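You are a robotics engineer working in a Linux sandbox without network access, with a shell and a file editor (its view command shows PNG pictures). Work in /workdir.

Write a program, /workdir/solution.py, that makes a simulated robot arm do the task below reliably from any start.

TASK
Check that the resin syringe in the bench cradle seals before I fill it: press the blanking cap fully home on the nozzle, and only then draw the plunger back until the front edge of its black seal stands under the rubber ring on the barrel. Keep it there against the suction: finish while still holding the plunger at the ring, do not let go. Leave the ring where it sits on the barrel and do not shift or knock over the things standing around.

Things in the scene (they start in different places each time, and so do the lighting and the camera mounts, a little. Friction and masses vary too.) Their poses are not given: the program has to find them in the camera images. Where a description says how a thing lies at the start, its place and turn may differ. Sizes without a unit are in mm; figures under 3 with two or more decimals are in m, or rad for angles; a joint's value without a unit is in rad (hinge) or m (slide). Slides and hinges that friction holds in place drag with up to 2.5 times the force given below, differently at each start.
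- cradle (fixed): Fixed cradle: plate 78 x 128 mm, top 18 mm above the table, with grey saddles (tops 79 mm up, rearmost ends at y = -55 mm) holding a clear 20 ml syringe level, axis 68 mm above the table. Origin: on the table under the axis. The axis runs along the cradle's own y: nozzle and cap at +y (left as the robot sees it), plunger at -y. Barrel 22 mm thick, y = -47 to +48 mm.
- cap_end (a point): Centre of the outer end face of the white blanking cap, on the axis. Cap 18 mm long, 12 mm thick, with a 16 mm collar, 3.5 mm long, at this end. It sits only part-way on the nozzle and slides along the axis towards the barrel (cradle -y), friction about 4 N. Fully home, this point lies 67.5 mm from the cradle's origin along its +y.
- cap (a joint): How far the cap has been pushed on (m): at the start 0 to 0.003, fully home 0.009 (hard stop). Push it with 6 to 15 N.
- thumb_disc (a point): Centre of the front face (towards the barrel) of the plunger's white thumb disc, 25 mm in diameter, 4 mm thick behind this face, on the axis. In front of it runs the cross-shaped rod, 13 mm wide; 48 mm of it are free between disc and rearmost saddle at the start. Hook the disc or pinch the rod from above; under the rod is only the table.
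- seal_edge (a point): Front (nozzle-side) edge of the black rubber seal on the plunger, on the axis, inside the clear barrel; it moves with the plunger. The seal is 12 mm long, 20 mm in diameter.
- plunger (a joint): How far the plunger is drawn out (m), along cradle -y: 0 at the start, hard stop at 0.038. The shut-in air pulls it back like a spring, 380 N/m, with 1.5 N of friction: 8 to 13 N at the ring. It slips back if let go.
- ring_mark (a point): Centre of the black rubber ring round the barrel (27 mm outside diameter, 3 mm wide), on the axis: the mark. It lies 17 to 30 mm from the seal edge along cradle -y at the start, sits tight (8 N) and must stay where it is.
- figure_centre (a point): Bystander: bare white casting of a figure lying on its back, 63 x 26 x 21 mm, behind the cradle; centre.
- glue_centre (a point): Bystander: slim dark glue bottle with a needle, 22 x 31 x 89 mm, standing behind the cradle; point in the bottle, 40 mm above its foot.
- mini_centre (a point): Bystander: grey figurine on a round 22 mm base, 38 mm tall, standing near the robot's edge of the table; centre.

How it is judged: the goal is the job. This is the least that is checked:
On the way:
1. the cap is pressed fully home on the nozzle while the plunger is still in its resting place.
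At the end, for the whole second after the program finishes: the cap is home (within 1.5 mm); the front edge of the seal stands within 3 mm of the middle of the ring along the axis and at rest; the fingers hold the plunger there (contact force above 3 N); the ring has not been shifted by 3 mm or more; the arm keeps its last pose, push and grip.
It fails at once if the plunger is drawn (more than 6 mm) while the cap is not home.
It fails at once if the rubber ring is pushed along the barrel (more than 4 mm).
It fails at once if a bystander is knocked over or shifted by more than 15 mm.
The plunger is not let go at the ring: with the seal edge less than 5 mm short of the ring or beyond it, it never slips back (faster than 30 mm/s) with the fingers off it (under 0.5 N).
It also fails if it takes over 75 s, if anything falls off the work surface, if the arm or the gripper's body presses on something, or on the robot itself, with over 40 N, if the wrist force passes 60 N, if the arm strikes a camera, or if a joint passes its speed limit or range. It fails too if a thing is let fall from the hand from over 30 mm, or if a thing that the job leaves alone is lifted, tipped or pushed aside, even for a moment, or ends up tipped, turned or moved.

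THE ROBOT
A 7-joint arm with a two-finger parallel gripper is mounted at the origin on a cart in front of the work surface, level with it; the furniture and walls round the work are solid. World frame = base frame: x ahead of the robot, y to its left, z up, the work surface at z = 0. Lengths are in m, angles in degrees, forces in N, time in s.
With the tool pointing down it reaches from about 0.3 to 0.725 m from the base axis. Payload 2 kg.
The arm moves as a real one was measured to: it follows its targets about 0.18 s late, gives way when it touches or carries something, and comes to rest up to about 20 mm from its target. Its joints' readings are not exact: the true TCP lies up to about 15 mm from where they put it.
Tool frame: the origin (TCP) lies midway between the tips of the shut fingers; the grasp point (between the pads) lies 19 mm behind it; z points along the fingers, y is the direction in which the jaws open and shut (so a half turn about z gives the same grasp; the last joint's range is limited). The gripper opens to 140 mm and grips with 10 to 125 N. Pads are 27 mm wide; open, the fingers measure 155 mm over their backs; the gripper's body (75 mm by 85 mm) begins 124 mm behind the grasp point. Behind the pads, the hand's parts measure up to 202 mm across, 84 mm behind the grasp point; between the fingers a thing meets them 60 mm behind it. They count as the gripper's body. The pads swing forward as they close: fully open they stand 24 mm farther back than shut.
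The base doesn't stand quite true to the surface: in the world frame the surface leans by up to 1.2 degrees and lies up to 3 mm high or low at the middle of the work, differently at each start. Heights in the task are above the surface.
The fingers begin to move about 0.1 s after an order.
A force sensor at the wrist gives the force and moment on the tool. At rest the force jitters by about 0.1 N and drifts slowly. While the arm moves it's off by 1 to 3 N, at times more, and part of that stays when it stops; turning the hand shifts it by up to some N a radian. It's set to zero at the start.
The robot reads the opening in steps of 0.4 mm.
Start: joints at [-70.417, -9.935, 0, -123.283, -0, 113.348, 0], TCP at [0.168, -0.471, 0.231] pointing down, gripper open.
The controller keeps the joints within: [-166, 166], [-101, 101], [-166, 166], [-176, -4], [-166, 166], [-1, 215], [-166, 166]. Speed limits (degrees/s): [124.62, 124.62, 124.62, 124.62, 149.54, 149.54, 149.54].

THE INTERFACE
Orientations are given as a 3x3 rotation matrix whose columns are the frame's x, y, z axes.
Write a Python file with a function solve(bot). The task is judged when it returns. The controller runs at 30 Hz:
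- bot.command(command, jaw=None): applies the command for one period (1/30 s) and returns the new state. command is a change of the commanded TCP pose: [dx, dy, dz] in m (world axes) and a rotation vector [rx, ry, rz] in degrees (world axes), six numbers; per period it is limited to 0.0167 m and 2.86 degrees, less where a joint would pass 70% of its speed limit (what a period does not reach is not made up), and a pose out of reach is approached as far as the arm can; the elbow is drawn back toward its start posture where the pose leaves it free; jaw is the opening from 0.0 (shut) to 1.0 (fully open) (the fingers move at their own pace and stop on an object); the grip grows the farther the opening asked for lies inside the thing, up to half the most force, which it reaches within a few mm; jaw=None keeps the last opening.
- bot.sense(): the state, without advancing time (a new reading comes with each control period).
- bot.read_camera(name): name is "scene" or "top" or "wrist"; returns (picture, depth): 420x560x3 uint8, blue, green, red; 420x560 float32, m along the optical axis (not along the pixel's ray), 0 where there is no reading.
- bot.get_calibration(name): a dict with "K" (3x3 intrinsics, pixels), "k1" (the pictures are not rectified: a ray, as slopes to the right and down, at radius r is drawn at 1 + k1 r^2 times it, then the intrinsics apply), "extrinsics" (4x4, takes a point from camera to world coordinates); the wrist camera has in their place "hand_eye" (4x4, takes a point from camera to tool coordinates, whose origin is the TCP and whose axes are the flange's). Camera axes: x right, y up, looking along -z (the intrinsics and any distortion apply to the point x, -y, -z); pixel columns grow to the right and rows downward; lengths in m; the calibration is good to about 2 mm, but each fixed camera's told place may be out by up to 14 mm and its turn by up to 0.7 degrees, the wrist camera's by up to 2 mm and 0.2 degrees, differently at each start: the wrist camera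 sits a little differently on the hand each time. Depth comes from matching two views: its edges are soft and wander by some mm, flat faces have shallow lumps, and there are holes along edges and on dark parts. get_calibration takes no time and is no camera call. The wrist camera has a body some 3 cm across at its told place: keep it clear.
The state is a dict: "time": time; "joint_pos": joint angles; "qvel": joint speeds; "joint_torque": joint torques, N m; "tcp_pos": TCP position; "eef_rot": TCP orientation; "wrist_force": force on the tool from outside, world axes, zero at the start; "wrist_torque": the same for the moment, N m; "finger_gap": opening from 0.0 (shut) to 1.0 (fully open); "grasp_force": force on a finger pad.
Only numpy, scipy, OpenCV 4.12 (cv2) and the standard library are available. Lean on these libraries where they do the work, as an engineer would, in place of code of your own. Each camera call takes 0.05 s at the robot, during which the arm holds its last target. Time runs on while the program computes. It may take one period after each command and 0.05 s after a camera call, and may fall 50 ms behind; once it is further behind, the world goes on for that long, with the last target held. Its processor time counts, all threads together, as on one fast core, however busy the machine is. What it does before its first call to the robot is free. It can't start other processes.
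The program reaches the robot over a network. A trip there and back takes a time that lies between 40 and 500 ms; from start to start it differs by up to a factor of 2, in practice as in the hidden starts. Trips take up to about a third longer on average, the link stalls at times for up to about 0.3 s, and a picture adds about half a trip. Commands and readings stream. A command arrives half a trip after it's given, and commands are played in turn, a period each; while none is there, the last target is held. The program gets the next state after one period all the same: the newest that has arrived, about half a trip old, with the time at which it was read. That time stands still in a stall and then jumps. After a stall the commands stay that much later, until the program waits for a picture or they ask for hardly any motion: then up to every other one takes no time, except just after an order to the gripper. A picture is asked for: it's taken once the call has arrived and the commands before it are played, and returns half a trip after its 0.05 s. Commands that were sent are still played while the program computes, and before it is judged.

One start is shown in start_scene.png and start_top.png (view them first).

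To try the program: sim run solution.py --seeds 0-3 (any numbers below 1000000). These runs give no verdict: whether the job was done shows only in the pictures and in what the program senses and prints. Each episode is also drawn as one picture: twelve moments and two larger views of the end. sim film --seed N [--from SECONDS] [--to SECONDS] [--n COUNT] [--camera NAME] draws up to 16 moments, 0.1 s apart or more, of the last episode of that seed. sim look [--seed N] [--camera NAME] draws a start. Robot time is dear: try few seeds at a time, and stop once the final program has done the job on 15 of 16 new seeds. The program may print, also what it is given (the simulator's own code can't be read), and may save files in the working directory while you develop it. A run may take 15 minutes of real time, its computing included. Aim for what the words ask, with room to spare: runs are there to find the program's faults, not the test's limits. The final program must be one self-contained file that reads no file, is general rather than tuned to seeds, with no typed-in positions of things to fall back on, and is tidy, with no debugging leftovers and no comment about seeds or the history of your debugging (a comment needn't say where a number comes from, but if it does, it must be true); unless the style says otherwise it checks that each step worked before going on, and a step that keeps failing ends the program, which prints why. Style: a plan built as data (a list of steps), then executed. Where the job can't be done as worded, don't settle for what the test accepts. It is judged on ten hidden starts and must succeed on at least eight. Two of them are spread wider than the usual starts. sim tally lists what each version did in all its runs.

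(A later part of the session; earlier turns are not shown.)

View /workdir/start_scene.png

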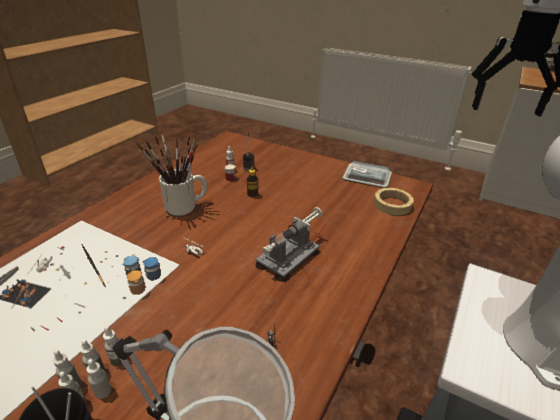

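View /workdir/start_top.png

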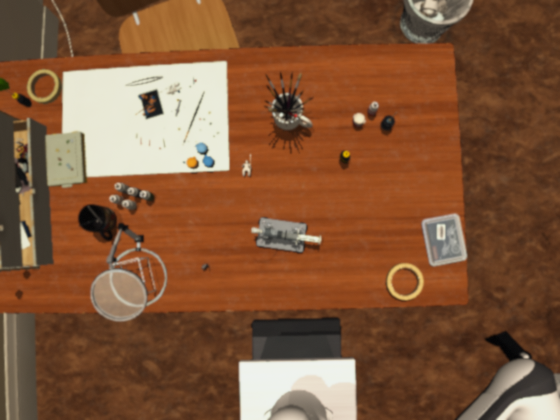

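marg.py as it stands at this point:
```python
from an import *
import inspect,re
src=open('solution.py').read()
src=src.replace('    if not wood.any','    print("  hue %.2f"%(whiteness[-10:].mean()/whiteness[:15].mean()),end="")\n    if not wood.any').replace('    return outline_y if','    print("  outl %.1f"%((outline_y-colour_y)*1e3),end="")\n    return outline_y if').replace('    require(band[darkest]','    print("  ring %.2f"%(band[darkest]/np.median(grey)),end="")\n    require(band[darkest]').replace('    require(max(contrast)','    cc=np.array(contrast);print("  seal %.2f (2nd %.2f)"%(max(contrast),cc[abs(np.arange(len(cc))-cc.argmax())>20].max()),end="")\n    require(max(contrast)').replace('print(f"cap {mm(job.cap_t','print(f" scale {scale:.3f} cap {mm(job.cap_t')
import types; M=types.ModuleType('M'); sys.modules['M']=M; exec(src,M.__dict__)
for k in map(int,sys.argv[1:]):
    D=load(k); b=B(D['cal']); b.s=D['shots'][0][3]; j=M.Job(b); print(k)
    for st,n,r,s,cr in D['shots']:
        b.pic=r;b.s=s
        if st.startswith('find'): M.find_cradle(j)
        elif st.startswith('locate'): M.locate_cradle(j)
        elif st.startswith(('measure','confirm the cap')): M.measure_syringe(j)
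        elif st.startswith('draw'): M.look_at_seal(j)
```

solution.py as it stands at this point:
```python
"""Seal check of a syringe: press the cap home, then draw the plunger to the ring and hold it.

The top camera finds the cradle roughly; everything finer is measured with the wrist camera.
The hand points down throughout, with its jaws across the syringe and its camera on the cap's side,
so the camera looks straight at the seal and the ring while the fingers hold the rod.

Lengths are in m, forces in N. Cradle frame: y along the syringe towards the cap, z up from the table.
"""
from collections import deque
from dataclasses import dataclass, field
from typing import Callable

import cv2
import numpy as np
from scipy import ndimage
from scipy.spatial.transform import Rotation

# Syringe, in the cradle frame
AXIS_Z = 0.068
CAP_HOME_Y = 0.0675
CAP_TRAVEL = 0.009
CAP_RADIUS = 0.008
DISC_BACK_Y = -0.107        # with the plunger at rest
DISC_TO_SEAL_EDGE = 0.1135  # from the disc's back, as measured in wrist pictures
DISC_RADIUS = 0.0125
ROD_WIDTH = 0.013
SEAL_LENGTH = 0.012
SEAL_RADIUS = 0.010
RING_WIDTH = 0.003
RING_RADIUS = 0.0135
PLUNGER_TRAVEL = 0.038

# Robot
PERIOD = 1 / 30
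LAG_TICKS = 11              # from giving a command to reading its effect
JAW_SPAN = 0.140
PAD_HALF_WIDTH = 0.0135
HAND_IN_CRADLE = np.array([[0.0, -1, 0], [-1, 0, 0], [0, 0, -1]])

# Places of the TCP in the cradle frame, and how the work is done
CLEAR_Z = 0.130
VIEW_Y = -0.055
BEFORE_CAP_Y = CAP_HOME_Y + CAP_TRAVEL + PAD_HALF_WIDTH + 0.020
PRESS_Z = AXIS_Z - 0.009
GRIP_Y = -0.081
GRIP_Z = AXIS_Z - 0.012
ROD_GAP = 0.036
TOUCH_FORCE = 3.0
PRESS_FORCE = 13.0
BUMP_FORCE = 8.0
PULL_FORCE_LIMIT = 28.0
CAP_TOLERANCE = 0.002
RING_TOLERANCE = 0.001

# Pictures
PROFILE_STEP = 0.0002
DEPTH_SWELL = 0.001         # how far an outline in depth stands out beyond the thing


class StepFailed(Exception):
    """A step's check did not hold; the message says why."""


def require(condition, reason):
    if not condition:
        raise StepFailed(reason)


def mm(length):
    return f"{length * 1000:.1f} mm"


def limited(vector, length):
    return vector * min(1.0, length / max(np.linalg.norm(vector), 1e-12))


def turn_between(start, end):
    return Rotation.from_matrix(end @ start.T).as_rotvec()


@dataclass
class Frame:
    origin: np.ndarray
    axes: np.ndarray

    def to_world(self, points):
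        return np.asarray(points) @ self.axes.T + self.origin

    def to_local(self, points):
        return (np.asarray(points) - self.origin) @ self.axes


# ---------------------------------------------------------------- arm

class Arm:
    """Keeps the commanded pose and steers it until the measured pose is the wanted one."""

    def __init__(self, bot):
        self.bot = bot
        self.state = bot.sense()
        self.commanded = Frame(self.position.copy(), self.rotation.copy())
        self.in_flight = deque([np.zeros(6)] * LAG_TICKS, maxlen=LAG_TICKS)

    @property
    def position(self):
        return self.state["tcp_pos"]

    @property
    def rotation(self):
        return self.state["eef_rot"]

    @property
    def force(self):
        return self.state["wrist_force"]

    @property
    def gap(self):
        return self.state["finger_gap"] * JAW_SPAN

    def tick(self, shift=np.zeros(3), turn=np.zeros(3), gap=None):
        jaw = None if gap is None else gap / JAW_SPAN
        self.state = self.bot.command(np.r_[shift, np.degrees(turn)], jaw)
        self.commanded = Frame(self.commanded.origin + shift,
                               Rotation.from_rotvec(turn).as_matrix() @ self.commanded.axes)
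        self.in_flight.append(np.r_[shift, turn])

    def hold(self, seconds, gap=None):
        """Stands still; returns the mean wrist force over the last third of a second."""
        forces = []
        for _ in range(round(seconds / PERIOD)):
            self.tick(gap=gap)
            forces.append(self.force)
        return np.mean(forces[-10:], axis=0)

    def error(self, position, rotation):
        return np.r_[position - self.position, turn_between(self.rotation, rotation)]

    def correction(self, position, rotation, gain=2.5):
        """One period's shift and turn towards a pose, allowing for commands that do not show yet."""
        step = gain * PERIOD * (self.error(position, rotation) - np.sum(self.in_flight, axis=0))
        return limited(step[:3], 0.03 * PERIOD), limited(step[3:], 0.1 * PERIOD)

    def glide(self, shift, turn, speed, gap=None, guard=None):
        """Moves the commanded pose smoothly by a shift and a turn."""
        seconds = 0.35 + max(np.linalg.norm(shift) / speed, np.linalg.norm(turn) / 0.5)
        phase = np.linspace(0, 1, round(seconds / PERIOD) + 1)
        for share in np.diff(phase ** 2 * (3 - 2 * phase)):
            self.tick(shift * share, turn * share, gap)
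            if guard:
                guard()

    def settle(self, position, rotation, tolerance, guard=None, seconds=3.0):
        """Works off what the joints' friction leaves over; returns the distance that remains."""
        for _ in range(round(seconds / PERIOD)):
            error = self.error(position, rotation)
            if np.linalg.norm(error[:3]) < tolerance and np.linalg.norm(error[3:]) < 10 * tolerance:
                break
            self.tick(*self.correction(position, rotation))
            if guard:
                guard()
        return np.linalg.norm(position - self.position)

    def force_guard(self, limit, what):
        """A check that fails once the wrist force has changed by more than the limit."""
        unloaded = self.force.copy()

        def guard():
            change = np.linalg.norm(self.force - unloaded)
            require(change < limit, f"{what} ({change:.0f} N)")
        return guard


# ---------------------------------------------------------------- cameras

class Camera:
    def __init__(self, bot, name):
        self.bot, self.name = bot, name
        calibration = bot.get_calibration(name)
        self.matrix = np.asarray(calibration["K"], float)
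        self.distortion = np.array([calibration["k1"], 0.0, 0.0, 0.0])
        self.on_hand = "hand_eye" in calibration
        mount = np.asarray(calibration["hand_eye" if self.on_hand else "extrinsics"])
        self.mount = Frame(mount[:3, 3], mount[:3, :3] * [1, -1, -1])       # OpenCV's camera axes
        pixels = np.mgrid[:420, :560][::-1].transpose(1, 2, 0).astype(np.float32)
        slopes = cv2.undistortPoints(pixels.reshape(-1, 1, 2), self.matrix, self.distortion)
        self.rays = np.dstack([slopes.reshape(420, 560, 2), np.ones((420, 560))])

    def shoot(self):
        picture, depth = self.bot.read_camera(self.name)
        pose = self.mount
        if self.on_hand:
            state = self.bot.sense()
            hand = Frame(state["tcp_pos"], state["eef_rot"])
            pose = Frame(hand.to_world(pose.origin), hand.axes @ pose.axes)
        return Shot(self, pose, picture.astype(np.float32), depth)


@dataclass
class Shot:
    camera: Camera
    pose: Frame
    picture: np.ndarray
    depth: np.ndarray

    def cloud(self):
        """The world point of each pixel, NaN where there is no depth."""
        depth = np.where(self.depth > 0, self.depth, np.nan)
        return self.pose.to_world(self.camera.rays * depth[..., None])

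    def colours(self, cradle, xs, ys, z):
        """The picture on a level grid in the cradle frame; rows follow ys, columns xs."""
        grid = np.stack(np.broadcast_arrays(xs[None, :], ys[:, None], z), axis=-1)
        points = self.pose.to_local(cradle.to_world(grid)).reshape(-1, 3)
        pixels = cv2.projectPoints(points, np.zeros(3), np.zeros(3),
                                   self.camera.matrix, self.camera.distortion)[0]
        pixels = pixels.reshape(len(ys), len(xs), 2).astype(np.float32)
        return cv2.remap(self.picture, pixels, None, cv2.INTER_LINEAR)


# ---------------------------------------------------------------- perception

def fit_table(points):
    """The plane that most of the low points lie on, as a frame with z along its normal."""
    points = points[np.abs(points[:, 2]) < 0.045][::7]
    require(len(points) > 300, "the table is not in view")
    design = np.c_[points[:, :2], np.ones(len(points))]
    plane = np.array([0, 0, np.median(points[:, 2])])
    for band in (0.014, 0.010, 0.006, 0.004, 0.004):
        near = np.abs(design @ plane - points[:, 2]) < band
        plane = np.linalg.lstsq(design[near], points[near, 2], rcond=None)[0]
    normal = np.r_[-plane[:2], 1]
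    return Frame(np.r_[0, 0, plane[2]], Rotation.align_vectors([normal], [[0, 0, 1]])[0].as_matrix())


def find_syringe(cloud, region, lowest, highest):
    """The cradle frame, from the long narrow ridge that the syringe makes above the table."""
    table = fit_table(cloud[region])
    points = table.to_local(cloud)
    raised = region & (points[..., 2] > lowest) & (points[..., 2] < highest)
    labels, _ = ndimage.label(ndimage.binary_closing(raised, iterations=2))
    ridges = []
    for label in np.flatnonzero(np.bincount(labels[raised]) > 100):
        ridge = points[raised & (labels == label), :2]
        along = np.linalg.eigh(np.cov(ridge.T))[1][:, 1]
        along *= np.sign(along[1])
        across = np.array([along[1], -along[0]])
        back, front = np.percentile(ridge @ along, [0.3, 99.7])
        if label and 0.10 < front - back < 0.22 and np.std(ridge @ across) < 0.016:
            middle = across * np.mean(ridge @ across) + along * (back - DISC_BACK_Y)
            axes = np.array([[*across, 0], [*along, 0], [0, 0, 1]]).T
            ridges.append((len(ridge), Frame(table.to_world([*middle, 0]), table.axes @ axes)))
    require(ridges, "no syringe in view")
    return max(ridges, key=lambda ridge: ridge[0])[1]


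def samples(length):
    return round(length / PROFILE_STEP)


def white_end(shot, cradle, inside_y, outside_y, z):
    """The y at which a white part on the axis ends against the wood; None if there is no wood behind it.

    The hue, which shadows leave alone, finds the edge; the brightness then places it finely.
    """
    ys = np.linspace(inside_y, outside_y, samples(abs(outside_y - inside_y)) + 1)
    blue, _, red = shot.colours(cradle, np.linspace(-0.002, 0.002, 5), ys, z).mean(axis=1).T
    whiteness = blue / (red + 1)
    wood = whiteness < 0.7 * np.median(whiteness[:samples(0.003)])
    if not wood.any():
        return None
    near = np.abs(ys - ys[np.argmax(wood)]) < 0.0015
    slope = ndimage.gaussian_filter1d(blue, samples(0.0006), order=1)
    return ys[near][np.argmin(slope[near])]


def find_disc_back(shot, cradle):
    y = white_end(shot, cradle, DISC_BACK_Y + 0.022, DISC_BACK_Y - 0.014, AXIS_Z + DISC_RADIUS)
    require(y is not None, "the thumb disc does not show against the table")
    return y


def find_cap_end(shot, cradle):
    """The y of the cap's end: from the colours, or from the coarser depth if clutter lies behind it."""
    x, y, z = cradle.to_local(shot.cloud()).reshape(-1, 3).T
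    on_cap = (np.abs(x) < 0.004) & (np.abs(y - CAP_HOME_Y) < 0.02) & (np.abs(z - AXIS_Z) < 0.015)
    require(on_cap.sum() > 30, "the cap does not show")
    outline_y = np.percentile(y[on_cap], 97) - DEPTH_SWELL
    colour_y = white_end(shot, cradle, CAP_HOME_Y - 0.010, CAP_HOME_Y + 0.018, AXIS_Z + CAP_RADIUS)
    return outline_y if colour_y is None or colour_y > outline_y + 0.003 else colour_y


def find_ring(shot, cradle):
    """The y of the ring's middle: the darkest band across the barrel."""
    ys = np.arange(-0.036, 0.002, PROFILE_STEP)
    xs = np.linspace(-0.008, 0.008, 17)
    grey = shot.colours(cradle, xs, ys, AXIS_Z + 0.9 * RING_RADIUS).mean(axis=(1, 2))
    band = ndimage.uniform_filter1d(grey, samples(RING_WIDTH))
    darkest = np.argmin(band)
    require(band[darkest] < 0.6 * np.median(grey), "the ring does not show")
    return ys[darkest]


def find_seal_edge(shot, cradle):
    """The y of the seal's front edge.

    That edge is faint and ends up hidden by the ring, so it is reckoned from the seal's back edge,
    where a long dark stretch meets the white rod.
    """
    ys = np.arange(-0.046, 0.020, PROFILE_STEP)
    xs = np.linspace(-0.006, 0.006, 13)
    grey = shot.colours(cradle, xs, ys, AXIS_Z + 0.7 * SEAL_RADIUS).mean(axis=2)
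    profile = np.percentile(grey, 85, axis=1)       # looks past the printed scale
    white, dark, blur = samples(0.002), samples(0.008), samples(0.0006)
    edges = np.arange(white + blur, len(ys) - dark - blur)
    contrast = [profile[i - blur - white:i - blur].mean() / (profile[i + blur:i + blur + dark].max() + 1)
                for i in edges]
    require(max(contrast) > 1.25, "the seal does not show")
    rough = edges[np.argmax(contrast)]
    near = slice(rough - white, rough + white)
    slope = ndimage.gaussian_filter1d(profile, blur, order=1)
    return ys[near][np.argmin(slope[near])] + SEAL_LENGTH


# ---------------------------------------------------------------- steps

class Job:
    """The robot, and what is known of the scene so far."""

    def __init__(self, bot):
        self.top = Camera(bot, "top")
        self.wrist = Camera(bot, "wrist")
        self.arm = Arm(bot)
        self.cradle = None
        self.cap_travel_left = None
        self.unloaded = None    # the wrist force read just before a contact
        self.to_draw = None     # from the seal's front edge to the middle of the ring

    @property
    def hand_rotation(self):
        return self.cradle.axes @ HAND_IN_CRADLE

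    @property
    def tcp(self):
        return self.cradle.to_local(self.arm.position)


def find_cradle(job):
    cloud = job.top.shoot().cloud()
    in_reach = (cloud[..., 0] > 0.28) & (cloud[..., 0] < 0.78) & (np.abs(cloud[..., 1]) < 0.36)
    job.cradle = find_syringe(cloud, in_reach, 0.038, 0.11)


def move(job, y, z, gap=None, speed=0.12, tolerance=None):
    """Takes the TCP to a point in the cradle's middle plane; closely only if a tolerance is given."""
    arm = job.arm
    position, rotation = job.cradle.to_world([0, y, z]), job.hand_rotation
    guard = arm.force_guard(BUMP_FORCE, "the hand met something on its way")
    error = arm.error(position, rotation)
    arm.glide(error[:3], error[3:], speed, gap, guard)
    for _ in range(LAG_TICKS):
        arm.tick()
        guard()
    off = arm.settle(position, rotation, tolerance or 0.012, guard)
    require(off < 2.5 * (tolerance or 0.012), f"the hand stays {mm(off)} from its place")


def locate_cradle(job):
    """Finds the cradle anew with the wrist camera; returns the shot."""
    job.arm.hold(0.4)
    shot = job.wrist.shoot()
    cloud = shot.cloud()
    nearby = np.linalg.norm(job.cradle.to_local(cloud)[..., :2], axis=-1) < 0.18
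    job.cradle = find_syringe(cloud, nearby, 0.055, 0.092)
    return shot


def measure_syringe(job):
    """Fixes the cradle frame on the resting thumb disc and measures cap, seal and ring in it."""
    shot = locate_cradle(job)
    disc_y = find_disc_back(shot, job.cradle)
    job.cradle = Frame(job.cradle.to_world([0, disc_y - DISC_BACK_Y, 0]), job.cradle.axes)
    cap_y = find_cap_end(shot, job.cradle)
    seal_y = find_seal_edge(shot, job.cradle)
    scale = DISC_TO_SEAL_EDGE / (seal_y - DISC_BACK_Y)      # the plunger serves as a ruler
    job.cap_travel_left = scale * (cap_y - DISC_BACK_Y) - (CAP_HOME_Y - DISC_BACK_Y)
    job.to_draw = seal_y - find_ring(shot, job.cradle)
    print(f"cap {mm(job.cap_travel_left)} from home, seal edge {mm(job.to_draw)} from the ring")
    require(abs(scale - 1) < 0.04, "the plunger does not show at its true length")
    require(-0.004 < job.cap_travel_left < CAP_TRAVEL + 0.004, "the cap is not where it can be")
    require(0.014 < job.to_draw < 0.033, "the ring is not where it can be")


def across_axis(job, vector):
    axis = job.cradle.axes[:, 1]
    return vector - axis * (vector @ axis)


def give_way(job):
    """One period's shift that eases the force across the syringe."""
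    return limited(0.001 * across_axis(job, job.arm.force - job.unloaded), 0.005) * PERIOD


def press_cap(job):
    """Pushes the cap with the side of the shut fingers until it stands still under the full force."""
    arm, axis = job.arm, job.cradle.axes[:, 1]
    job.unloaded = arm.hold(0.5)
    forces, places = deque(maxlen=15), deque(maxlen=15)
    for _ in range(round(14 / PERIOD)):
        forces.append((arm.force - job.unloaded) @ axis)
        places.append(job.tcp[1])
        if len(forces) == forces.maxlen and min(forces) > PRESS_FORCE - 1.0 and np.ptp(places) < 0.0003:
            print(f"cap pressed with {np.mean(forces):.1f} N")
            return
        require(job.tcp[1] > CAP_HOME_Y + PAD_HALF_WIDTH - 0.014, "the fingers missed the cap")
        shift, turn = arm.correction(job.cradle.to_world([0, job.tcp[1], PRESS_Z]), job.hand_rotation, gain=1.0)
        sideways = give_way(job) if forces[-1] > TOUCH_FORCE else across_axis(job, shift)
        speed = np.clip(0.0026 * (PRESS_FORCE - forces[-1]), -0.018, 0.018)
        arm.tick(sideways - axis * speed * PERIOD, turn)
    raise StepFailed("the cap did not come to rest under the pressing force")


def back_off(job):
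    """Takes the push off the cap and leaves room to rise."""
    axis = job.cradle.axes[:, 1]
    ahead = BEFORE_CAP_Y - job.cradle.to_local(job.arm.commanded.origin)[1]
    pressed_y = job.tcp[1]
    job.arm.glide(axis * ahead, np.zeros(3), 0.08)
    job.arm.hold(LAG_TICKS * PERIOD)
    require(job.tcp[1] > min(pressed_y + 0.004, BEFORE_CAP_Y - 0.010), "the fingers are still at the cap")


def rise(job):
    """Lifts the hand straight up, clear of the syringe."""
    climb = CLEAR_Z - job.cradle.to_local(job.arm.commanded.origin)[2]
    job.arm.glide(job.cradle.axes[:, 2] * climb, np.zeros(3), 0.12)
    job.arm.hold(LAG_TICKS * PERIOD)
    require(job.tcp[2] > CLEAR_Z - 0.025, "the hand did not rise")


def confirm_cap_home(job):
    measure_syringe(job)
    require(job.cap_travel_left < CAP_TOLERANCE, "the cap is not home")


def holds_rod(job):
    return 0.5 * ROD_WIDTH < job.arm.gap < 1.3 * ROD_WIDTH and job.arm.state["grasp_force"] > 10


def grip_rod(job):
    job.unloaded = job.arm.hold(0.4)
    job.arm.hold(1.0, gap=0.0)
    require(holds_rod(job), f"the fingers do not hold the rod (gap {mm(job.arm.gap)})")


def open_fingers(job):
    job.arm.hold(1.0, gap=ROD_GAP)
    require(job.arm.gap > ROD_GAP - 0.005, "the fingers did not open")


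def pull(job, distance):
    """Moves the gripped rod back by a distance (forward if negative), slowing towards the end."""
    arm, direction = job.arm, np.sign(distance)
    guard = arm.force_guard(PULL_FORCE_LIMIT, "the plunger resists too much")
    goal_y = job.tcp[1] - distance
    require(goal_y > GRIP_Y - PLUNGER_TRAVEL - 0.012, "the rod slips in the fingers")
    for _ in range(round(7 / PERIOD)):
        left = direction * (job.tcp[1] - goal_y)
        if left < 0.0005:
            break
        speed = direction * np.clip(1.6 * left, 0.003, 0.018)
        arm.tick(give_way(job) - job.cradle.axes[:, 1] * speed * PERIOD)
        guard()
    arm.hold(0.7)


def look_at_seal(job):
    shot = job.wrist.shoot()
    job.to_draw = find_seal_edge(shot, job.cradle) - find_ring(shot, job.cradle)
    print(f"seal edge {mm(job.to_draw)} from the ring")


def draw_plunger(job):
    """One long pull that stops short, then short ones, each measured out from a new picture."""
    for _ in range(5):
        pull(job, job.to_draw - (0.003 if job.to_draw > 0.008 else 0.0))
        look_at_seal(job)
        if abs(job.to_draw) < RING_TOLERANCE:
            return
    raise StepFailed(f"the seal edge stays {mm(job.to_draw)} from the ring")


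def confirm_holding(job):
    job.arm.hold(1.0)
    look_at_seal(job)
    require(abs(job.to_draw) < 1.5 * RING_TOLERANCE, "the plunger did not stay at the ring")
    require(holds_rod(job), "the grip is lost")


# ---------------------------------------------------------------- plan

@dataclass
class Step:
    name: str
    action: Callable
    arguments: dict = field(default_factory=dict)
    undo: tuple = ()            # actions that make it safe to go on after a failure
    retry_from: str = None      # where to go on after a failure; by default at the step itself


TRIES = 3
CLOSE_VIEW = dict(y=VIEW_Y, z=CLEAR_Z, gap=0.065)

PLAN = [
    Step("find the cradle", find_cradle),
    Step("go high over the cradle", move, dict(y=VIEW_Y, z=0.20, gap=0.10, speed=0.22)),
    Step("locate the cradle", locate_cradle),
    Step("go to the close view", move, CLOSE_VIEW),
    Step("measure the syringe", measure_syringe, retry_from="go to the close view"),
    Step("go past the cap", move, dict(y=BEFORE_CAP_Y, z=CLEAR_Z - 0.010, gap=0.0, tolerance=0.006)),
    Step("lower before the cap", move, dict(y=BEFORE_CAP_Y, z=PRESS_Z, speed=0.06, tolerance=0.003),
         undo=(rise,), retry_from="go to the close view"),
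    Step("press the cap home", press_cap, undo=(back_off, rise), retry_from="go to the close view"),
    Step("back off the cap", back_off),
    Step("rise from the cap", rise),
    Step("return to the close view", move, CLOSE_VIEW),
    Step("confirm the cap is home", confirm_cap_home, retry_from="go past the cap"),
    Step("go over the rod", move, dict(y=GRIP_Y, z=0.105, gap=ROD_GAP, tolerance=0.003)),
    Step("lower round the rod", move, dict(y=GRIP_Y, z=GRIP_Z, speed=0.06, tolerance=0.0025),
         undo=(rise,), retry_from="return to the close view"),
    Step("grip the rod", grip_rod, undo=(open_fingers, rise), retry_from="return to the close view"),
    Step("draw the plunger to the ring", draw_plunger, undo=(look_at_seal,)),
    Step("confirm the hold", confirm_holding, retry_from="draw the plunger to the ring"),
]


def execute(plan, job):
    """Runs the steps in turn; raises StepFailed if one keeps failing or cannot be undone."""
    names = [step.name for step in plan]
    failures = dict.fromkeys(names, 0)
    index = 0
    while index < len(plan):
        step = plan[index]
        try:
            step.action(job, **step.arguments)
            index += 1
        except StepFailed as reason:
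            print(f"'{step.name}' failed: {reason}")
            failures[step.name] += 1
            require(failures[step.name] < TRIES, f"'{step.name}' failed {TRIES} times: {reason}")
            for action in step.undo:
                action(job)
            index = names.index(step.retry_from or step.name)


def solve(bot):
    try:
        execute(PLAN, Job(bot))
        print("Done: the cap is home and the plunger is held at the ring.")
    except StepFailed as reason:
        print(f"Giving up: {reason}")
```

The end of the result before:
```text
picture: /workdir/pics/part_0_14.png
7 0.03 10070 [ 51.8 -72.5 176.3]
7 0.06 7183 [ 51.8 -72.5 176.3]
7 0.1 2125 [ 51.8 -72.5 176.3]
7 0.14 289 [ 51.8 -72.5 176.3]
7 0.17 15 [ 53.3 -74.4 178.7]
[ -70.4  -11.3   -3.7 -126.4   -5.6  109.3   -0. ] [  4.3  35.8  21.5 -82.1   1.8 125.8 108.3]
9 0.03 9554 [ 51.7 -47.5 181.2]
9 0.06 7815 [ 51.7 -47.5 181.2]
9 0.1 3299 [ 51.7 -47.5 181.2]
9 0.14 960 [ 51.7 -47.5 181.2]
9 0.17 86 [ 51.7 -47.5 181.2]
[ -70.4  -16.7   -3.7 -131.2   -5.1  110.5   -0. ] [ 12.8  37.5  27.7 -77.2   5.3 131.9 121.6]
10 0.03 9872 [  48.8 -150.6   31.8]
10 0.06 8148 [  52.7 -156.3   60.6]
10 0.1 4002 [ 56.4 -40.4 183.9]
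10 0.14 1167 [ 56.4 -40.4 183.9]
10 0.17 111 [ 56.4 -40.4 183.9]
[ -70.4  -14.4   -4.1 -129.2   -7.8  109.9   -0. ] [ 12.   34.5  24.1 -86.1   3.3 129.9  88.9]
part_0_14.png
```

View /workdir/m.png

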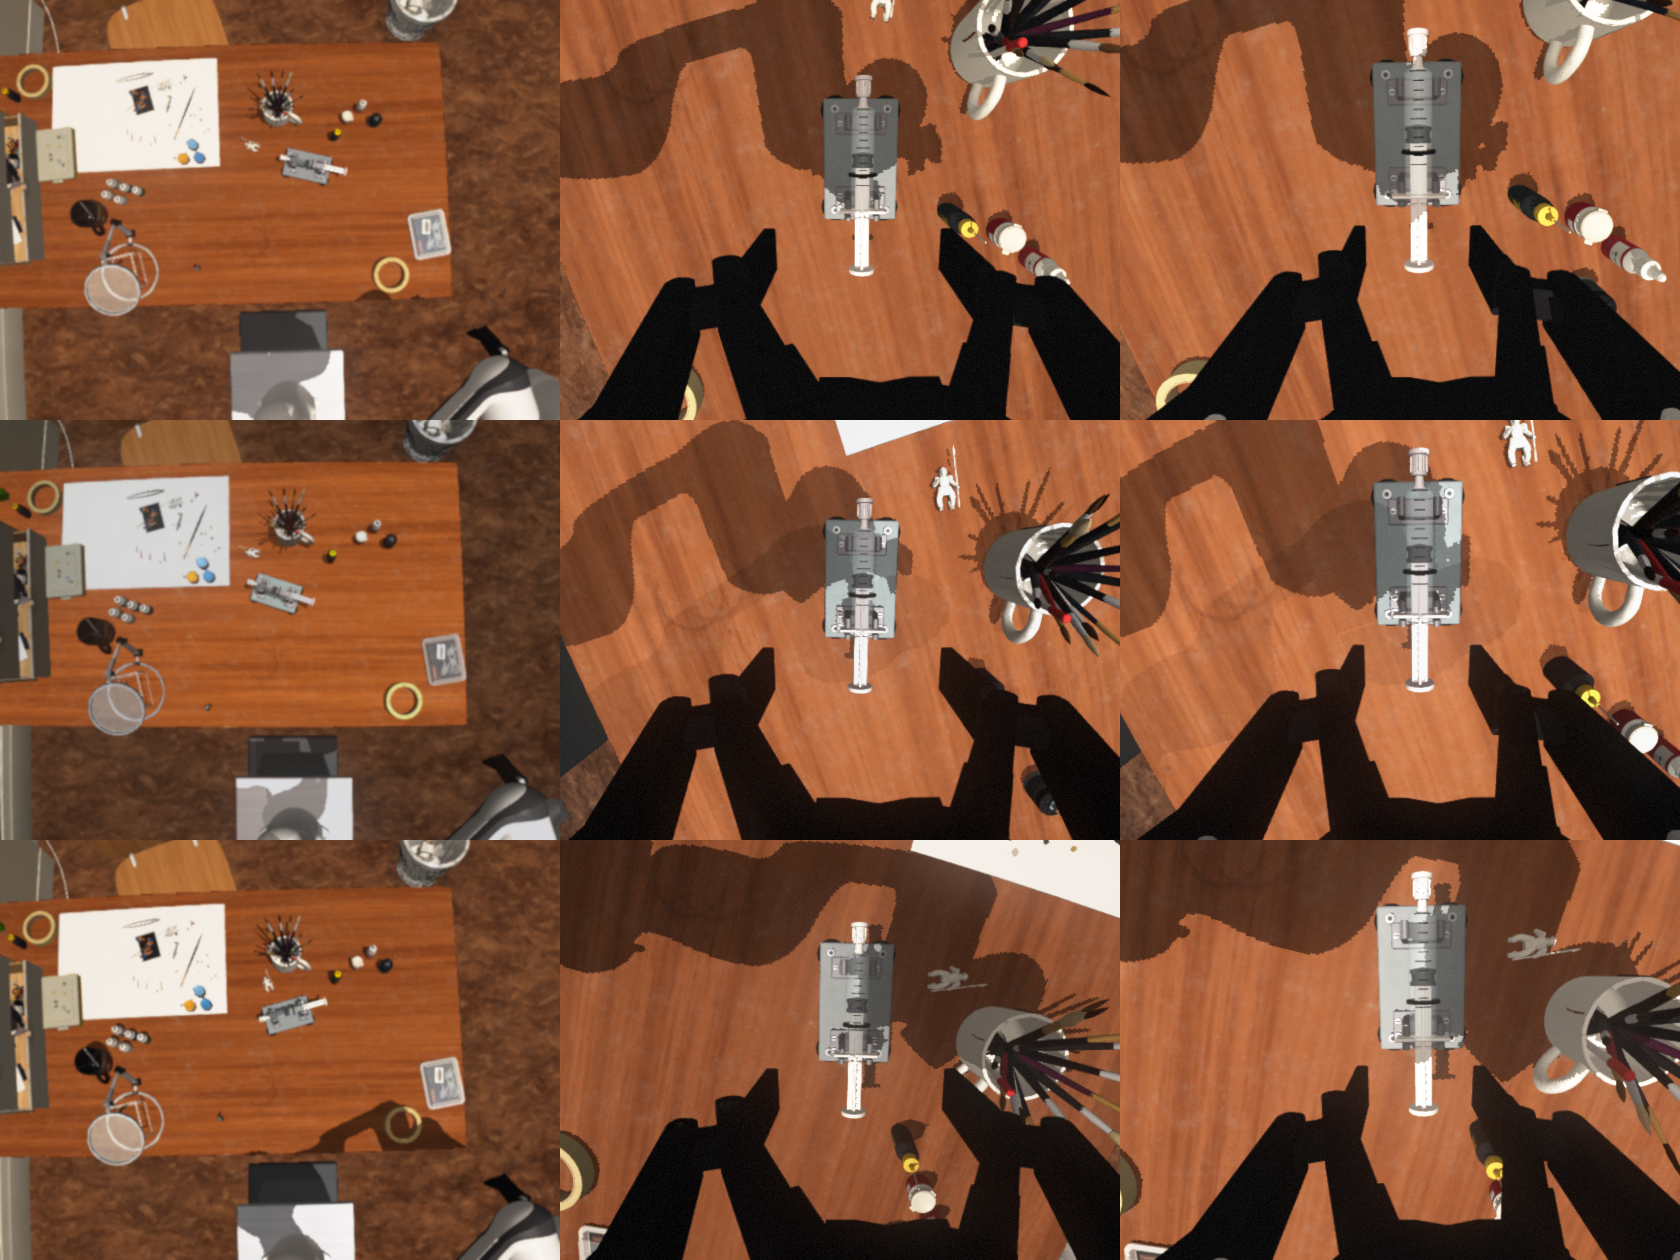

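```bash
cd /workdir; python3 - <<'E'
s=open('solution.py').read()
def rep(a,b):
    global s
    assert s.count(a)==1,a
    s=s.replace(a,b)
rep("\n# Pictures\nPROFILE_STEP = 0.0002\nDEPTH_SWELL = 0.001         # how far an outline in depth stands out beyond the thing\n","PROFILE_STEP = 0.0002       # spacing of the picture samples along the axis\n")
rep(" - DEPTH_SWELL","")
rep("outline_y + 0.003","outline_y + 0.004")
rep("z=0.20, gap=0.10","z=0.22, gap=0.085")
rep("gap=0.065","gap=0.058")
rep('''    contrast = [profile[i - blur - white:i - blur].mean() / (profile[i + blur:i + blur + dark].max() + 1)
                for i in edges]
    require(max(contrast) > 1.25, "the seal does not show")
    rough = edges[np.argmax(contrast)]
    near = slice(rough - white, rough + white)
''','''    behind = np.array([profile[i - blur - white:i - blur].mean() for i in edges])
    ahead = np.array([profile[i + blur:i + blur + dark].max() + 1 for i in edges])
    best = np.argmax((behind - ahead) / ahead ** 2)     # a shadow's edge is never as dark as the seal
    require(behind[best] > 1.25 * ahead[best], "the seal does not show")
    near = slice(edges[best] - white, edges[best] + white)
''')
s=s.replace("# a shadow's edge is never as dark as the seal","# the darkness counts too, to pass over shadows")
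open('solution.py','w').write(s)
s=open('marg.py').read()
import re
i=s.index(".replace('    require(max(contrast)'"); j=s.index(".replace('print(f\"cap")
s=s[:i]+""".replace('    require(behind[best]','    cc=(behind-ahead)/ahead**2;print("  seal %.2f (2nd %.2f)"%(behind[best]/ahead[best],cc[abs(np.arange(len(cc))-cc.argmax())>20].max()/cc.max()),end="")\\n    require(behind[best]')"""+s[j:]
open('marg.py','w').write(s)
E
python3 marg.py 0 1 2 3 4 5 6 7 8 9 10; python3 -m pyflakes solution.py; awk 'length>115' solution.py
```

View /workdir/pics/part_0_14.png

```text
0
  hue 0.35  hue 0.38  outl 1.0  seal 1.69 (2nd 0.04)  ring 0.35 scale 0.987 cap 8.2 mm from home, seal edge 22.6 mm from the ring
  hue 0.35  hue 0.37  outl 0.6  seal 1.69 (2nd 0.07)  ring 0.35 scale 0.985 cap 0.2 mm from home, seal edge 22.6 mm from the ring
  seal 1.80 (2nd -0.00)  ring 0.32seal edge 3.0 mm from the ring
  seal 1.78 (2nd 0.01)  ring 0.34seal edge 0.4 mm from the ring
1
  hue 0.42  hue 0.38  outl -0.2  seal 1.92 (2nd 0.01)  ring 0.38 scale 0.999 cap 7.6 mm from home, seal edge 21.6 mm from the ring
  hue 0.42  hue 0.37  outl 0.5  seal 1.92 (2nd 0.00)  ring 0.39 scale 0.999 cap 0.2 mm from home, seal edge 21.6 mm from the ring
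  seal 1.95 (2nd 0.02)  ring 0.30seal edge 3.6 mm from the ring
  seal 1.93 (2nd 0.02)  ring 0.31seal edge 0.0 mm from the ring
2
  hue 0.36  hue 0.35  outl 0.4  seal 2.04 (2nd 0.00)  ring 0.28 scale 0.999 cap 9.0 mm from home, seal edge 21.6 mm from the ring
  hue 0.35  hue 0.34  outl -0.3  seal 2.11 (2nd 0.00)  ring 0.27 scale 0.999 cap 0.2 mm from home, seal edge 21.6 mm from the ring
  seal 1.97 (2nd 0.00)  ring 0.20seal edge 3.4 mm from the ring
  seal 1.96 (2nd 0.00)  ring 0.22seal edge 0.0 mm from the ring
3
  hue 0.50  hue 0.44  outl -1.2  seal 1.54 (2nd 0.02)  ring 0.30 scale 0.999 cap 9.6 mm from home, seal edge 22.2 mm from the ring
  hue 0.47  hue 0.44  outl -0.9  seal 1.56 (2nd 0.02)  ring 0.26 scale 0.996 cap 0.2 mm from home, seal edge 22.4 mm from the ring
  seal 1.67 (2nd 0.07)  ring 0.21seal edge 3.8 mm from the ring
  seal 1.67 (2nd 0.06)  ring 0.23seal edge 0.4 mm from the ring
4
  hue 0.35  hue 0.35  outl 0.0  seal 1.80 (2nd 0.04)  ring 0.33 scale 0.999 cap 7.2 mm from home, seal edge 26.2 mm from the ring
  hue 0.35  hue 0.35  outl -0.8  seal 1.74 (2nd 0.04)  ring 0.33 scale 1.001 cap 0.8 mm from home, seal edge 26.0 mm from the ring
  seal 1.83 (2nd 0.16)  ring 0.27seal edge 3.2 mm from the ring
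  seal 1.89 (2nd 0.13)  ring 0.28seal edge -0.2 mm from the ring
5
  hue 0.44  hue 0.38  outl -1.4  seal 1.61 (2nd 0.02)  ring 0.28 scale 0.994 cap 9.3 mm from home, seal edge 29.0 mm from the ring
  hue 0.44  hue 0.37  outl -0.2  seal 1.59 (2nd 0.05)  ring 0.28 scale 0.990 cap 0.5 mm from home, seal edge 28.8 mm from the ring
  seal 1.52 (2nd 0.07)  ring 0.37seal edge 4.2 mm from the ring
  seal 1.53 (2nd 0.08)  ring 0.39seal edge 0.2 mm from the ring
6
  hue 0.41  hue 0.37  outl -1.0  seal 1.82 (2nd 0.16)  ring 0.27 scale 1.004 cap 8.8 mm from home, seal edge 28.6 mm from the ring
  hue 0.40  hue 0.36  outl -0.1  seal 1.79 (2nd 0.22)  ring 0.27 scale 1.004 cap 0.4 mm from home, seal edge 28.6 mm from the ring
  seal 1.88 (2nd 0.19)  ring 0.24seal edge 3.6 mm from the ring
  seal 1.88 (2nd 0.20)  ring 0.25seal edge 0.2 mm from the ring
7
  hue 0.34  hue 0.35  outl -2.3  seal 1.93 (2nd 0.00)  ring 0.25 scale 0.997 cap 7.5 mm from home, seal edge 19.0 mm from the ring
  hue 0.34  hue 0.40  outl 0.6  seal 1.91 (2nd -0.00)  ring 0.26 scale 0.999 cap 0.4 mm from home, seal edge 18.6 mm from the ring
  seal 2.09 (2nd -0.00)  ring 0.20seal edge 3.4 mm from the ring
  seal 2.06 (2nd -0.00)  ring 0.20seal edge 0.8 mm from the ring
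8
  hue 0.44  hue 0.38  outl 0.4  seal 1.96 (2nd 0.01)  ring 0.29 scale 0.990 cap 8.2 mm from home, seal edge 20.0 mm from the ring
  hue 0.45  hue 0.38  outl 1.0  seal 1.96 (2nd 0.00)  ring 0.31 scale 0.992 cap 0.4 mm from home, seal edge 19.8 mm from the ring
  seal 1.86 (2nd 0.02)  ring 0.24seal edge 3.8 mm from the ring
  seal 1.80 (2nd 0.00)  ring 0.25seal edge -0.4 mm from the ring
9
  hue 0.38  hue 0.44  outl -0.3  seal 2.05 (2nd 0.00)  ring 0.32 scale 0.999 cap 7.6 mm from home, seal edge 18.8 mm from the ring
  hue 0.37  hue 0.44  outl 0.3  seal 2.01 (2nd -0.00)  ring 0.33 scale 0.997 cap 0.1 mm from home, seal edge 19.0 mm from the ring
  seal 2.13 (2nd -0.00)  ring 0.27seal edge 3.4 mm from the ring
  seal 2.03 (2nd -0.00)  ring 0.28seal edge 0.4 mm from the ring
10
  hue 0.43  hue 0.39  outl -0.9  seal 1.83 (2nd 0.04)  ring 0.39 scale 0.994 cap 7.5 mm from home, seal edge 24.2 mm from the ring
  hue 0.40  hue 0.43  outl -0.4  seal 1.82 (2nd 0.03)  ring 0.39 scale 0.994 cap 0.3 mm from home, seal edge 24.0 mm from the ring
  seal 1.93 (2nd -0.00)  ring 0.35seal edge 3.6 mm from the ring
  seal 1.91 (2nd -0.00)  ring 0.36seal edge 0.4 mm from the ring
```

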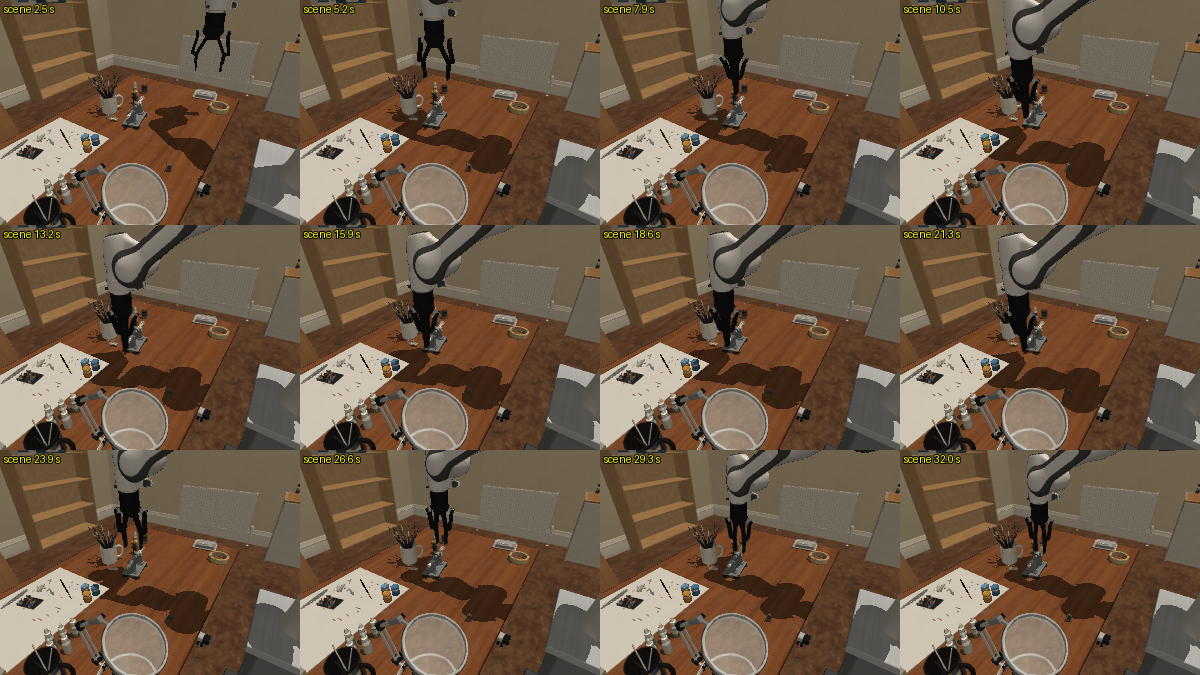

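```bash
cd /workdir; for c in $(grep -oE '^[A-Z_]+ =' solution.py | tr -d ' ='); do [ $(grep -c "\b$c\b" solution.py) -lt 2 ] && echo unused $c; done; sed -n 1,60p solution.py; sed -n '/-- steps/,$p' solution.py; sim run solution.py --seeds 100-107
```

```text
"""Seal check of a syringe: press the cap home, then draw the plunger to the ring and hold it.

The top camera finds the cradle roughly; everything finer is measured with the wrist camera.
The hand points down throughout, with its jaws across the syringe and its camera on the cap's side,
so the camera looks straight at the seal and the ring while the fingers hold the rod.

Lengths are in m, forces in N. Cradle frame: y along the syringe towards the cap, z up from the table.
"""
from collections import deque
from dataclasses import dataclass, field
from typing import Callable

import cv2
import numpy as np
from scipy import ndimage
from scipy.spatial.transform import Rotation

# Syringe, in the cradle frame
AXIS_Z = 0.068
CAP_HOME_Y = 0.0675
CAP_TRAVEL = 0.009
CAP_RADIUS = 0.008
DISC_BACK_Y = -0.107        # with the plunger at rest
DISC_TO_SEAL_EDGE = 0.1135  # from the disc's back, as measured in wrist pictures
DISC_RADIUS = 0.0125
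ROD_WIDTH = 0.013
SEAL_LENGTH = 0.012
SEAL_RADIUS = 0.010
RING_WIDTH = 0.003
RING_RADIUS = 0.0135
PLUNGER_TRAVEL = 0.038

# Robot
PERIOD = 1 / 30
LAG_TICKS = 11              # from giving a command to reading its effect
JAW_SPAN = 0.140
PAD_HALF_WIDTH = 0.0135
HAND_IN_CRADLE = np.array([[0.0, -1, 0], [-1, 0, 0], [0, 0, -1]])

# Places of the TCP in the cradle frame, and how the work is done
CLEAR_Z = 0.130
VIEW_Y = -0.055
BEFORE_CAP_Y = CAP_HOME_Y + CAP_TRAVEL + PAD_HALF_WIDTH + 0.020
PRESS_Z = AXIS_Z - 0.009
GRIP_Y = -0.081
GRIP_Z = AXIS_Z - 0.012
ROD_GAP = 0.036
TOUCH_FORCE = 3.0
PRESS_FORCE = 13.0
BUMP_FORCE = 8.0
PULL_FORCE_LIMIT = 28.0
CAP_TOLERANCE = 0.002
RING_TOLERANCE = 0.001
PROFILE_STEP = 0.0002       # spacing of the picture samples along the axis


class StepFailed(Exception):
    """A step's check did not hold; the message says why."""


# ---------------------------------------------------------------- steps

class Job:
    """The robot, and what is known of the scene so far."""

    def __init__(self, bot):
        self.top = Camera(bot, "top")
        self.wrist = Camera(bot, "wrist")
        self.arm = Arm(bot)
        self.cradle = None
        self.cap_travel_left = None
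        self.unloaded = None    # the wrist force read just before a contact
        self.to_draw = None     # from the seal's front edge to the middle of the ring

    @property
    def hand_rotation(self):
        return self.cradle.axes @ HAND_IN_CRADLE

    @property
    def tcp(self):
        return self.cradle.to_local(self.arm.position)


def find_cradle(job):
    cloud = job.top.shoot().cloud()
    in_reach = (cloud[..., 0] > 0.28) & (cloud[..., 0] < 0.78) & (np.abs(cloud[..., 1]) < 0.36)
    job.cradle = find_syringe(cloud, in_reach, 0.038, 0.11)


def move(job, y, z, gap=None, speed=0.12, tolerance=None):
    """Takes the TCP to a point in the cradle's middle plane; closely only if a tolerance is given."""
    arm = job.arm
    position, rotation = job.cradle.to_world([0, y, z]), job.hand_rotation
    guard = arm.force_guard(BUMP_FORCE, "the hand met something on its way")
    error = arm.error(position, rotation)
    arm.glide(error[:3], error[3:], speed, gap, guard)
    for _ in range(LAG_TICKS):
        arm.tick()
        guard()
    off = arm.settle(position, rotation, tolerance or 0.012, guard)
    require(off < 2.5 * (tolerance or 0.012), f"the hand stays {mm(off)} from its place")


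def locate_cradle(job):
    """Finds the cradle anew with the wrist camera; returns the shot."""
    job.arm.hold(0.4)
    shot = job.wrist.shoot()
    cloud = shot.cloud()
    nearby = np.linalg.norm(job.cradle.to_local(cloud)[..., :2], axis=-1) < 0.18
    job.cradle = find_syringe(cloud, nearby, 0.055, 0.092)
    return shot


def measure_syringe(job):
    """Fixes the cradle frame on the resting thumb disc and measures cap, seal and ring in it."""
    shot = locate_cradle(job)
    disc_y = find_disc_back(shot, job.cradle)
    job.cradle = Frame(job.cradle.to_world([0, disc_y - DISC_BACK_Y, 0]), job.cradle.axes)
    cap_y = find_cap_end(shot, job.cradle)
    seal_y = find_seal_edge(shot, job.cradle)
    scale = DISC_TO_SEAL_EDGE / (seal_y - DISC_BACK_Y)      # the plunger serves as a ruler
    job.cap_travel_left = scale * (cap_y - DISC_BACK_Y) - (CAP_HOME_Y - DISC_BACK_Y)
    job.to_draw = seal_y - find_ring(shot, job.cradle)
    print(f"cap {mm(job.cap_travel_left)} from home, seal edge {mm(job.to_draw)} from the ring")
    require(abs(scale - 1) < 0.04, "the plunger does not show at its true length")
    require(-0.004 < job.cap_travel_left < CAP_TRAVEL + 0.004, "the cap is not where it can be")
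    require(0.014 < job.to_draw < 0.033, "the ring is not where it can be")


def across_axis(job, vector):
    axis = job.cradle.axes[:, 1]
    return vector - axis * (vector @ axis)


def give_way(job):
    """One period's shift that eases the force across the syringe."""
    return limited(0.001 * across_axis(job, job.arm.force - job.unloaded), 0.005) * PERIOD


def press_cap(job):
    """Pushes the cap with the side of the shut fingers until it stands still under the full force."""
    arm, axis = job.arm, job.cradle.axes[:, 1]
    job.unloaded = arm.hold(0.5)
    forces, places = deque(maxlen=15), deque(maxlen=15)
    for _ in range(round(14 / PERIOD)):
        forces.append((arm.force - job.unloaded) @ axis)
        places.append(job.tcp[1])
        if len(forces) == forces.maxlen and min(forces) > PRESS_FORCE - 1.0 and np.ptp(places) < 0.0003:
            print(f"cap pressed with {np.mean(forces):.1f} N")
            return
        require(job.tcp[1] > CAP_HOME_Y + PAD_HALF_WIDTH - 0.014, "the fingers missed the cap")
        shift, turn = arm.correction(job.cradle.to_world([0, job.tcp[1], PRESS_Z]), job.hand_rotation, gain=1.0)
        sideways = give_way(job) if forces[-1] > TOUCH_FORCE else across_axis(job, shift)
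        speed = np.clip(0.0026 * (PRESS_FORCE - forces[-1]), -0.018, 0.018)
        arm.tick(sideways - axis * speed * PERIOD, turn)
    raise StepFailed("the cap did not come to rest under the pressing force")


def back_off(job):
    """Takes the push off the cap and leaves room to rise."""
    axis = job.cradle.axes[:, 1]
    ahead = BEFORE_CAP_Y - job.cradle.to_local(job.arm.commanded.origin)[1]
    pressed_y = job.tcp[1]
    job.arm.glide(axis * ahead, np.zeros(3), 0.08)
    job.arm.hold(LAG_TICKS * PERIOD)
    require(job.tcp[1] > min(pressed_y + 0.004, BEFORE_CAP_Y - 0.010), "the fingers are still at the cap")


def rise(job):
    """Lifts the hand straight up, clear of the syringe."""
    climb = CLEAR_Z - job.cradle.to_local(job.arm.commanded.origin)[2]
    job.arm.glide(job.cradle.axes[:, 2] * climb, np.zeros(3), 0.12)
    job.arm.hold(LAG_TICKS * PERIOD)
    require(job.tcp[2] > CLEAR_Z - 0.025, "the hand did not rise")


def confirm_cap_home(job):
    measure_syringe(job)
    require(job.cap_travel_left < CAP_TOLERANCE, "the cap is not home")


def holds_rod(job):
    return 0.5 * ROD_WIDTH < job.arm.gap < 1.3 * ROD_WIDTH and job.arm.state["grasp_force"] > 10


def grip_rod(job):
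    job.unloaded = job.arm.hold(0.4)
    job.arm.hold(1.0, gap=0.0)
    require(holds_rod(job), f"the fingers do not hold the rod (gap {mm(job.arm.gap)})")


def open_fingers(job):
    job.arm.hold(1.0, gap=ROD_GAP)
    require(job.arm.gap > ROD_GAP - 0.005, "the fingers did not open")


def pull(job, distance):
    """Moves the gripped rod back by a distance (forward if negative), slowing towards the end."""
    arm, direction = job.arm, np.sign(distance)
    guard = arm.force_guard(PULL_FORCE_LIMIT, "the plunger resists too much")
    goal_y = job.tcp[1] - distance
    require(goal_y > GRIP_Y - PLUNGER_TRAVEL - 0.012, "the rod slips in the fingers")
    for _ in range(round(7 / PERIOD)):
        left = direction * (job.tcp[1] - goal_y)
        if left < 0.0005:
            break
        speed = direction * np.clip(1.6 * left, 0.003, 0.018)
        arm.tick(give_way(job) - job.cradle.axes[:, 1] * speed * PERIOD)
        guard()
    arm.hold(0.7)


def look_at_seal(job):
    shot = job.wrist.shoot()
    job.to_draw = find_seal_edge(shot, job.cradle) - find_ring(shot, job.cradle)
    print(f"seal edge {mm(job.to_draw)} from the ring")


def draw_plunger(job):
    """One long pull that stops short, then short ones, each measured out from a new picture."""
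    for _ in range(5):
        pull(job, job.to_draw - (0.003 if job.to_draw > 0.008 else 0.0))
        look_at_seal(job)
        if abs(job.to_draw) < RING_TOLERANCE:
            return
    raise StepFailed(f"the seal edge stays {mm(job.to_draw)} from the ring")


def confirm_holding(job):
    job.arm.hold(1.0)
    look_at_seal(job)
    require(abs(job.to_draw) < 1.5 * RING_TOLERANCE, "the plunger did not stay at the ring")
    require(holds_rod(job), "the grip is lost")


# ---------------------------------------------------------------- plan

@dataclass
class Step:
    name: str
    action: Callable
    arguments: dict = field(default_factory=dict)
    undo: tuple = ()            # actions that make it safe to go on after a failure
    retry_from: str = None      # where to go on after a failure; by default at the step itself


TRIES = 3
CLOSE_VIEW = dict(y=VIEW_Y, z=CLEAR_Z, gap=0.058)

PLAN = [
    Step("find the cradle", find_cradle),
    Step("go high over the cradle", move, dict(y=VIEW_Y, z=0.22, gap=0.085, speed=0.22)),
    Step("locate the cradle", locate_cradle),
    Step("go to the close view", move, CLOSE_VIEW),
    Step("measure the syringe", measure_syringe, retry_from="go to the close view"),
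    Step("go past the cap", move, dict(y=BEFORE_CAP_Y, z=CLEAR_Z - 0.010, gap=0.0, tolerance=0.006)),
    Step("lower before the cap", move, dict(y=BEFORE_CAP_Y, z=PRESS_Z, speed=0.06, tolerance=0.003),
         undo=(rise,), retry_from="go to the close view"),
    Step("press the cap home", press_cap, undo=(back_off, rise), retry_from="go to the close view"),
    Step("back off the cap", back_off),
    Step("rise from the cap", rise),
    Step("return to the close view", move, CLOSE_VIEW),
    Step("confirm the cap is home", confirm_cap_home, retry_from="go past the cap"),
    Step("go over the rod", move, dict(y=GRIP_Y, z=0.105, gap=ROD_GAP, tolerance=0.003)),
    Step("lower round the rod", move, dict(y=GRIP_Y, z=GRIP_Z, speed=0.06, tolerance=0.0025),
         undo=(rise,), retry_from="return to the close view"),
    Step("grip the rod", grip_rod, undo=(open_fingers, rise), retry_from="return to the close view"),
    Step("draw the plunger to the ring", draw_plunger, undo=(look_at_seal,)),
    Step("confirm the hold", confirm_holding, retry_from="draw the plunger to the ring"),
]


def execute(plan, job):
    """Runs the steps in turn; raises StepFailed if one keeps failing or cannot be undone."""
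    names = [step.name for step in plan]
    failures = dict.fromkeys(names, 0)
    index = 0
    while index < len(plan):
        step = plan[index]
        try:
            step.action(job, **step.arguments)
            index += 1
        except StepFailed as reason:
            print(f"'{step.name}' failed: {reason}")
            failures[step.name] += 1
            require(failures[step.name] < TRIES, f"'{step.name}' failed {TRIES} times: {reason}")
            for action in step.undo:
                action(job)
            index = names.index(step.retry_from or step.name)


def solve(bot):
    try:
        execute(PLAN, Job(bot))
        print("Done: the cap is home and the plunger is held at the ring.")
    except StepFailed as reason:
        print(f"Giving up: {reason}")
seed 100: ran (41.67 s, 0.33 s of it while the program computed)
  peaks (forces smoothed over 0.04 s; joint_speed as a share of its limit): {'wrist_N': 12.8, 'joint_speed': 0.35}
  printed:
    cap 6.7 mm from home, seal edge 24.8 mm from the ring
    cap pressed with 12.3 N
    cap 0.8 mm from home, seal edge 24.6 mm from the ring
    seal edge 3.8 mm from the ring
    seal edge 0.2 mm from the ring
    seal edge 0.2 mm from the ring
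    Done: the cap is home and the plunger is held at the ring.
seed 101: ran (41.33 s, 0.18 s of it while the program computed)
  peaks (forces smoothed over 0.04 s; joint_speed as a share of its limit): {'wrist_N': 12.63, 'joint_speed': 0.28}
  printed:
    cap 8.0 mm from home, seal edge 29.0 mm from the ring
    cap pressed with 12.4 N
    cap 0.1 mm from home, seal edge 28.8 mm from the ring
    seal edge 3.6 mm from the ring
    seal edge 0.2 mm from the ring
    seal edge 0.2 mm from the ring
    Done: the cap is home and the plunger is held at the ring.
seed 102: ran (43.72 s, 0.31 s of it while the program computed)
  peaks (forces smoothed over 0.04 s; joint_speed as a share of its limit): {'wrist_N': 13.76, 'joint_speed': 0.31}
  printed:
    cap 7.4 mm from home, seal edge 22.8 mm from the ring
    cap pressed with 12.8 N
    cap 0.7 mm from home, seal edge 22.8 mm from the ring
    seal edge 3.8 mm from the ring
    seal edge 0.2 mm from the ring
    seal edge 0.4 mm from the ring
    Done: the cap is home and the plunger is held at the ring.
seed 103: ran (40.81 s, 0.32 s of it while the program computed)
  peaks (forces smoothed over 0.04 s; joint_speed as a share of its limit): {'wrist_N': 12.86, 'joint_speed': 0.22}
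  printed:
    cap 7.1 mm from home, seal edge 18.2 mm from the ring
    cap pressed with 12.4 N
    'rise from the cap' failed: the hand did not rise
    cap 0.4 mm from home, seal edge 18.2 mm from the ring
    seal edge 2.6 mm from the ring
    seal edge 0.0 mm from the ring
    seal edge 0.0 mm from the ring
    Done: the cap is home and the plunger is held at the ring.
seed 104: ran (43.71 s, 0.21 s of it while the program computed)
  peaks (forces smoothed over 0.04 s; joint_speed as a share of its limit): {'wrist_N': 14.34, 'joint_speed': 0.34}
  printed:
    cap 8.2 mm from home, seal edge 26.6 mm from the ring
    cap pressed with 12.8 N
    cap 0.1 mm from home, seal edge 26.6 mm from the ring
    seal edge 3.8 mm from the ring
    seal edge 0.0 mm from the ring
    seal edge 0.0 mm from the ring
    Done: the cap is home and the plunger is held at the ring.
seed 105: ran (41.72 s)
  peaks (forces smoothed over 0.04 s; joint_speed as a share of its limit): {'wrist_N': 13.56, 'joint_speed': 0.3}
  printed:
    cap 8.0 mm from home, seal edge 19.6 mm from the ring
    cap pressed with 13.0 N
    'rise from the cap' failed: the hand did not rise
    cap 0.4 mm from home, seal edge 19.4 mm from the ring
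    seal edge 4.0 mm from the ring
    seal edge 0.2 mm from the ring
    seal edge 0.2 mm from the ring
    Done: the cap is home and the plunger is held at the ring.
seed 106: ran (40.02 s, 0.13 s of it while the program computed)
  peaks (forces smoothed over 0.04 s; joint_speed as a share of its limit): {'wrist_N': 11.98, 'joint_speed': 0.29}
  printed:
    cap 6.8 mm from home, seal edge 18.8 mm from the ring
    cap pressed with 12.1 N
    cap 0.6 mm from home, seal edge 18.6 mm from the ring
    seal edge 3.2 mm from the ring
    seal edge 0.2 mm from the ring
    seal edge 0.2 mm from the ring
    Done: the cap is home and the plunger is held at the ring.
seed 107: ran (44.76 s, 0.24 s of it while the program computed)
  peaks (forces smoothed over 0.04 s; joint_speed as a share of its limit): {'wrist_N': 12.94, 'joint_speed': 0.26}
  printed:
    cap 7.8 mm from home, seal edge 17.8 mm from the ring
    cap pressed with 12.6 N
    cap -0.0 mm from home, seal edge 17.8 mm from the ring
    seal edge 2.8 mm from the ring
    seal edge 1.2 mm from the ring
    seal edge 0.0 mm from the ring
    seal edge 0.0 mm from the ring
    Done: the cap is home and the plunger is held at the ring.
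seed 100 drawn, picture: /workdir/pics/film_22_100.png
seed 101 drawn, picture: /workdir/pics/film_22_101.png
seed 102 drawn, picture: /workdir/pics/film_22_102.png
seed 103 drawn, picture: /workdir/pics/film_22_103.png
seed 104 drawn, picture: /workdir/pics/film_22_104.png
seed 105 drawn, picture: /workdir/pics/film_22_105.png
seed 106 drawn, picture: /workdir/pics/film_22_106.png
seed 107 drawn, picture: /workdir/pics/film_22_107.png
8 run
```

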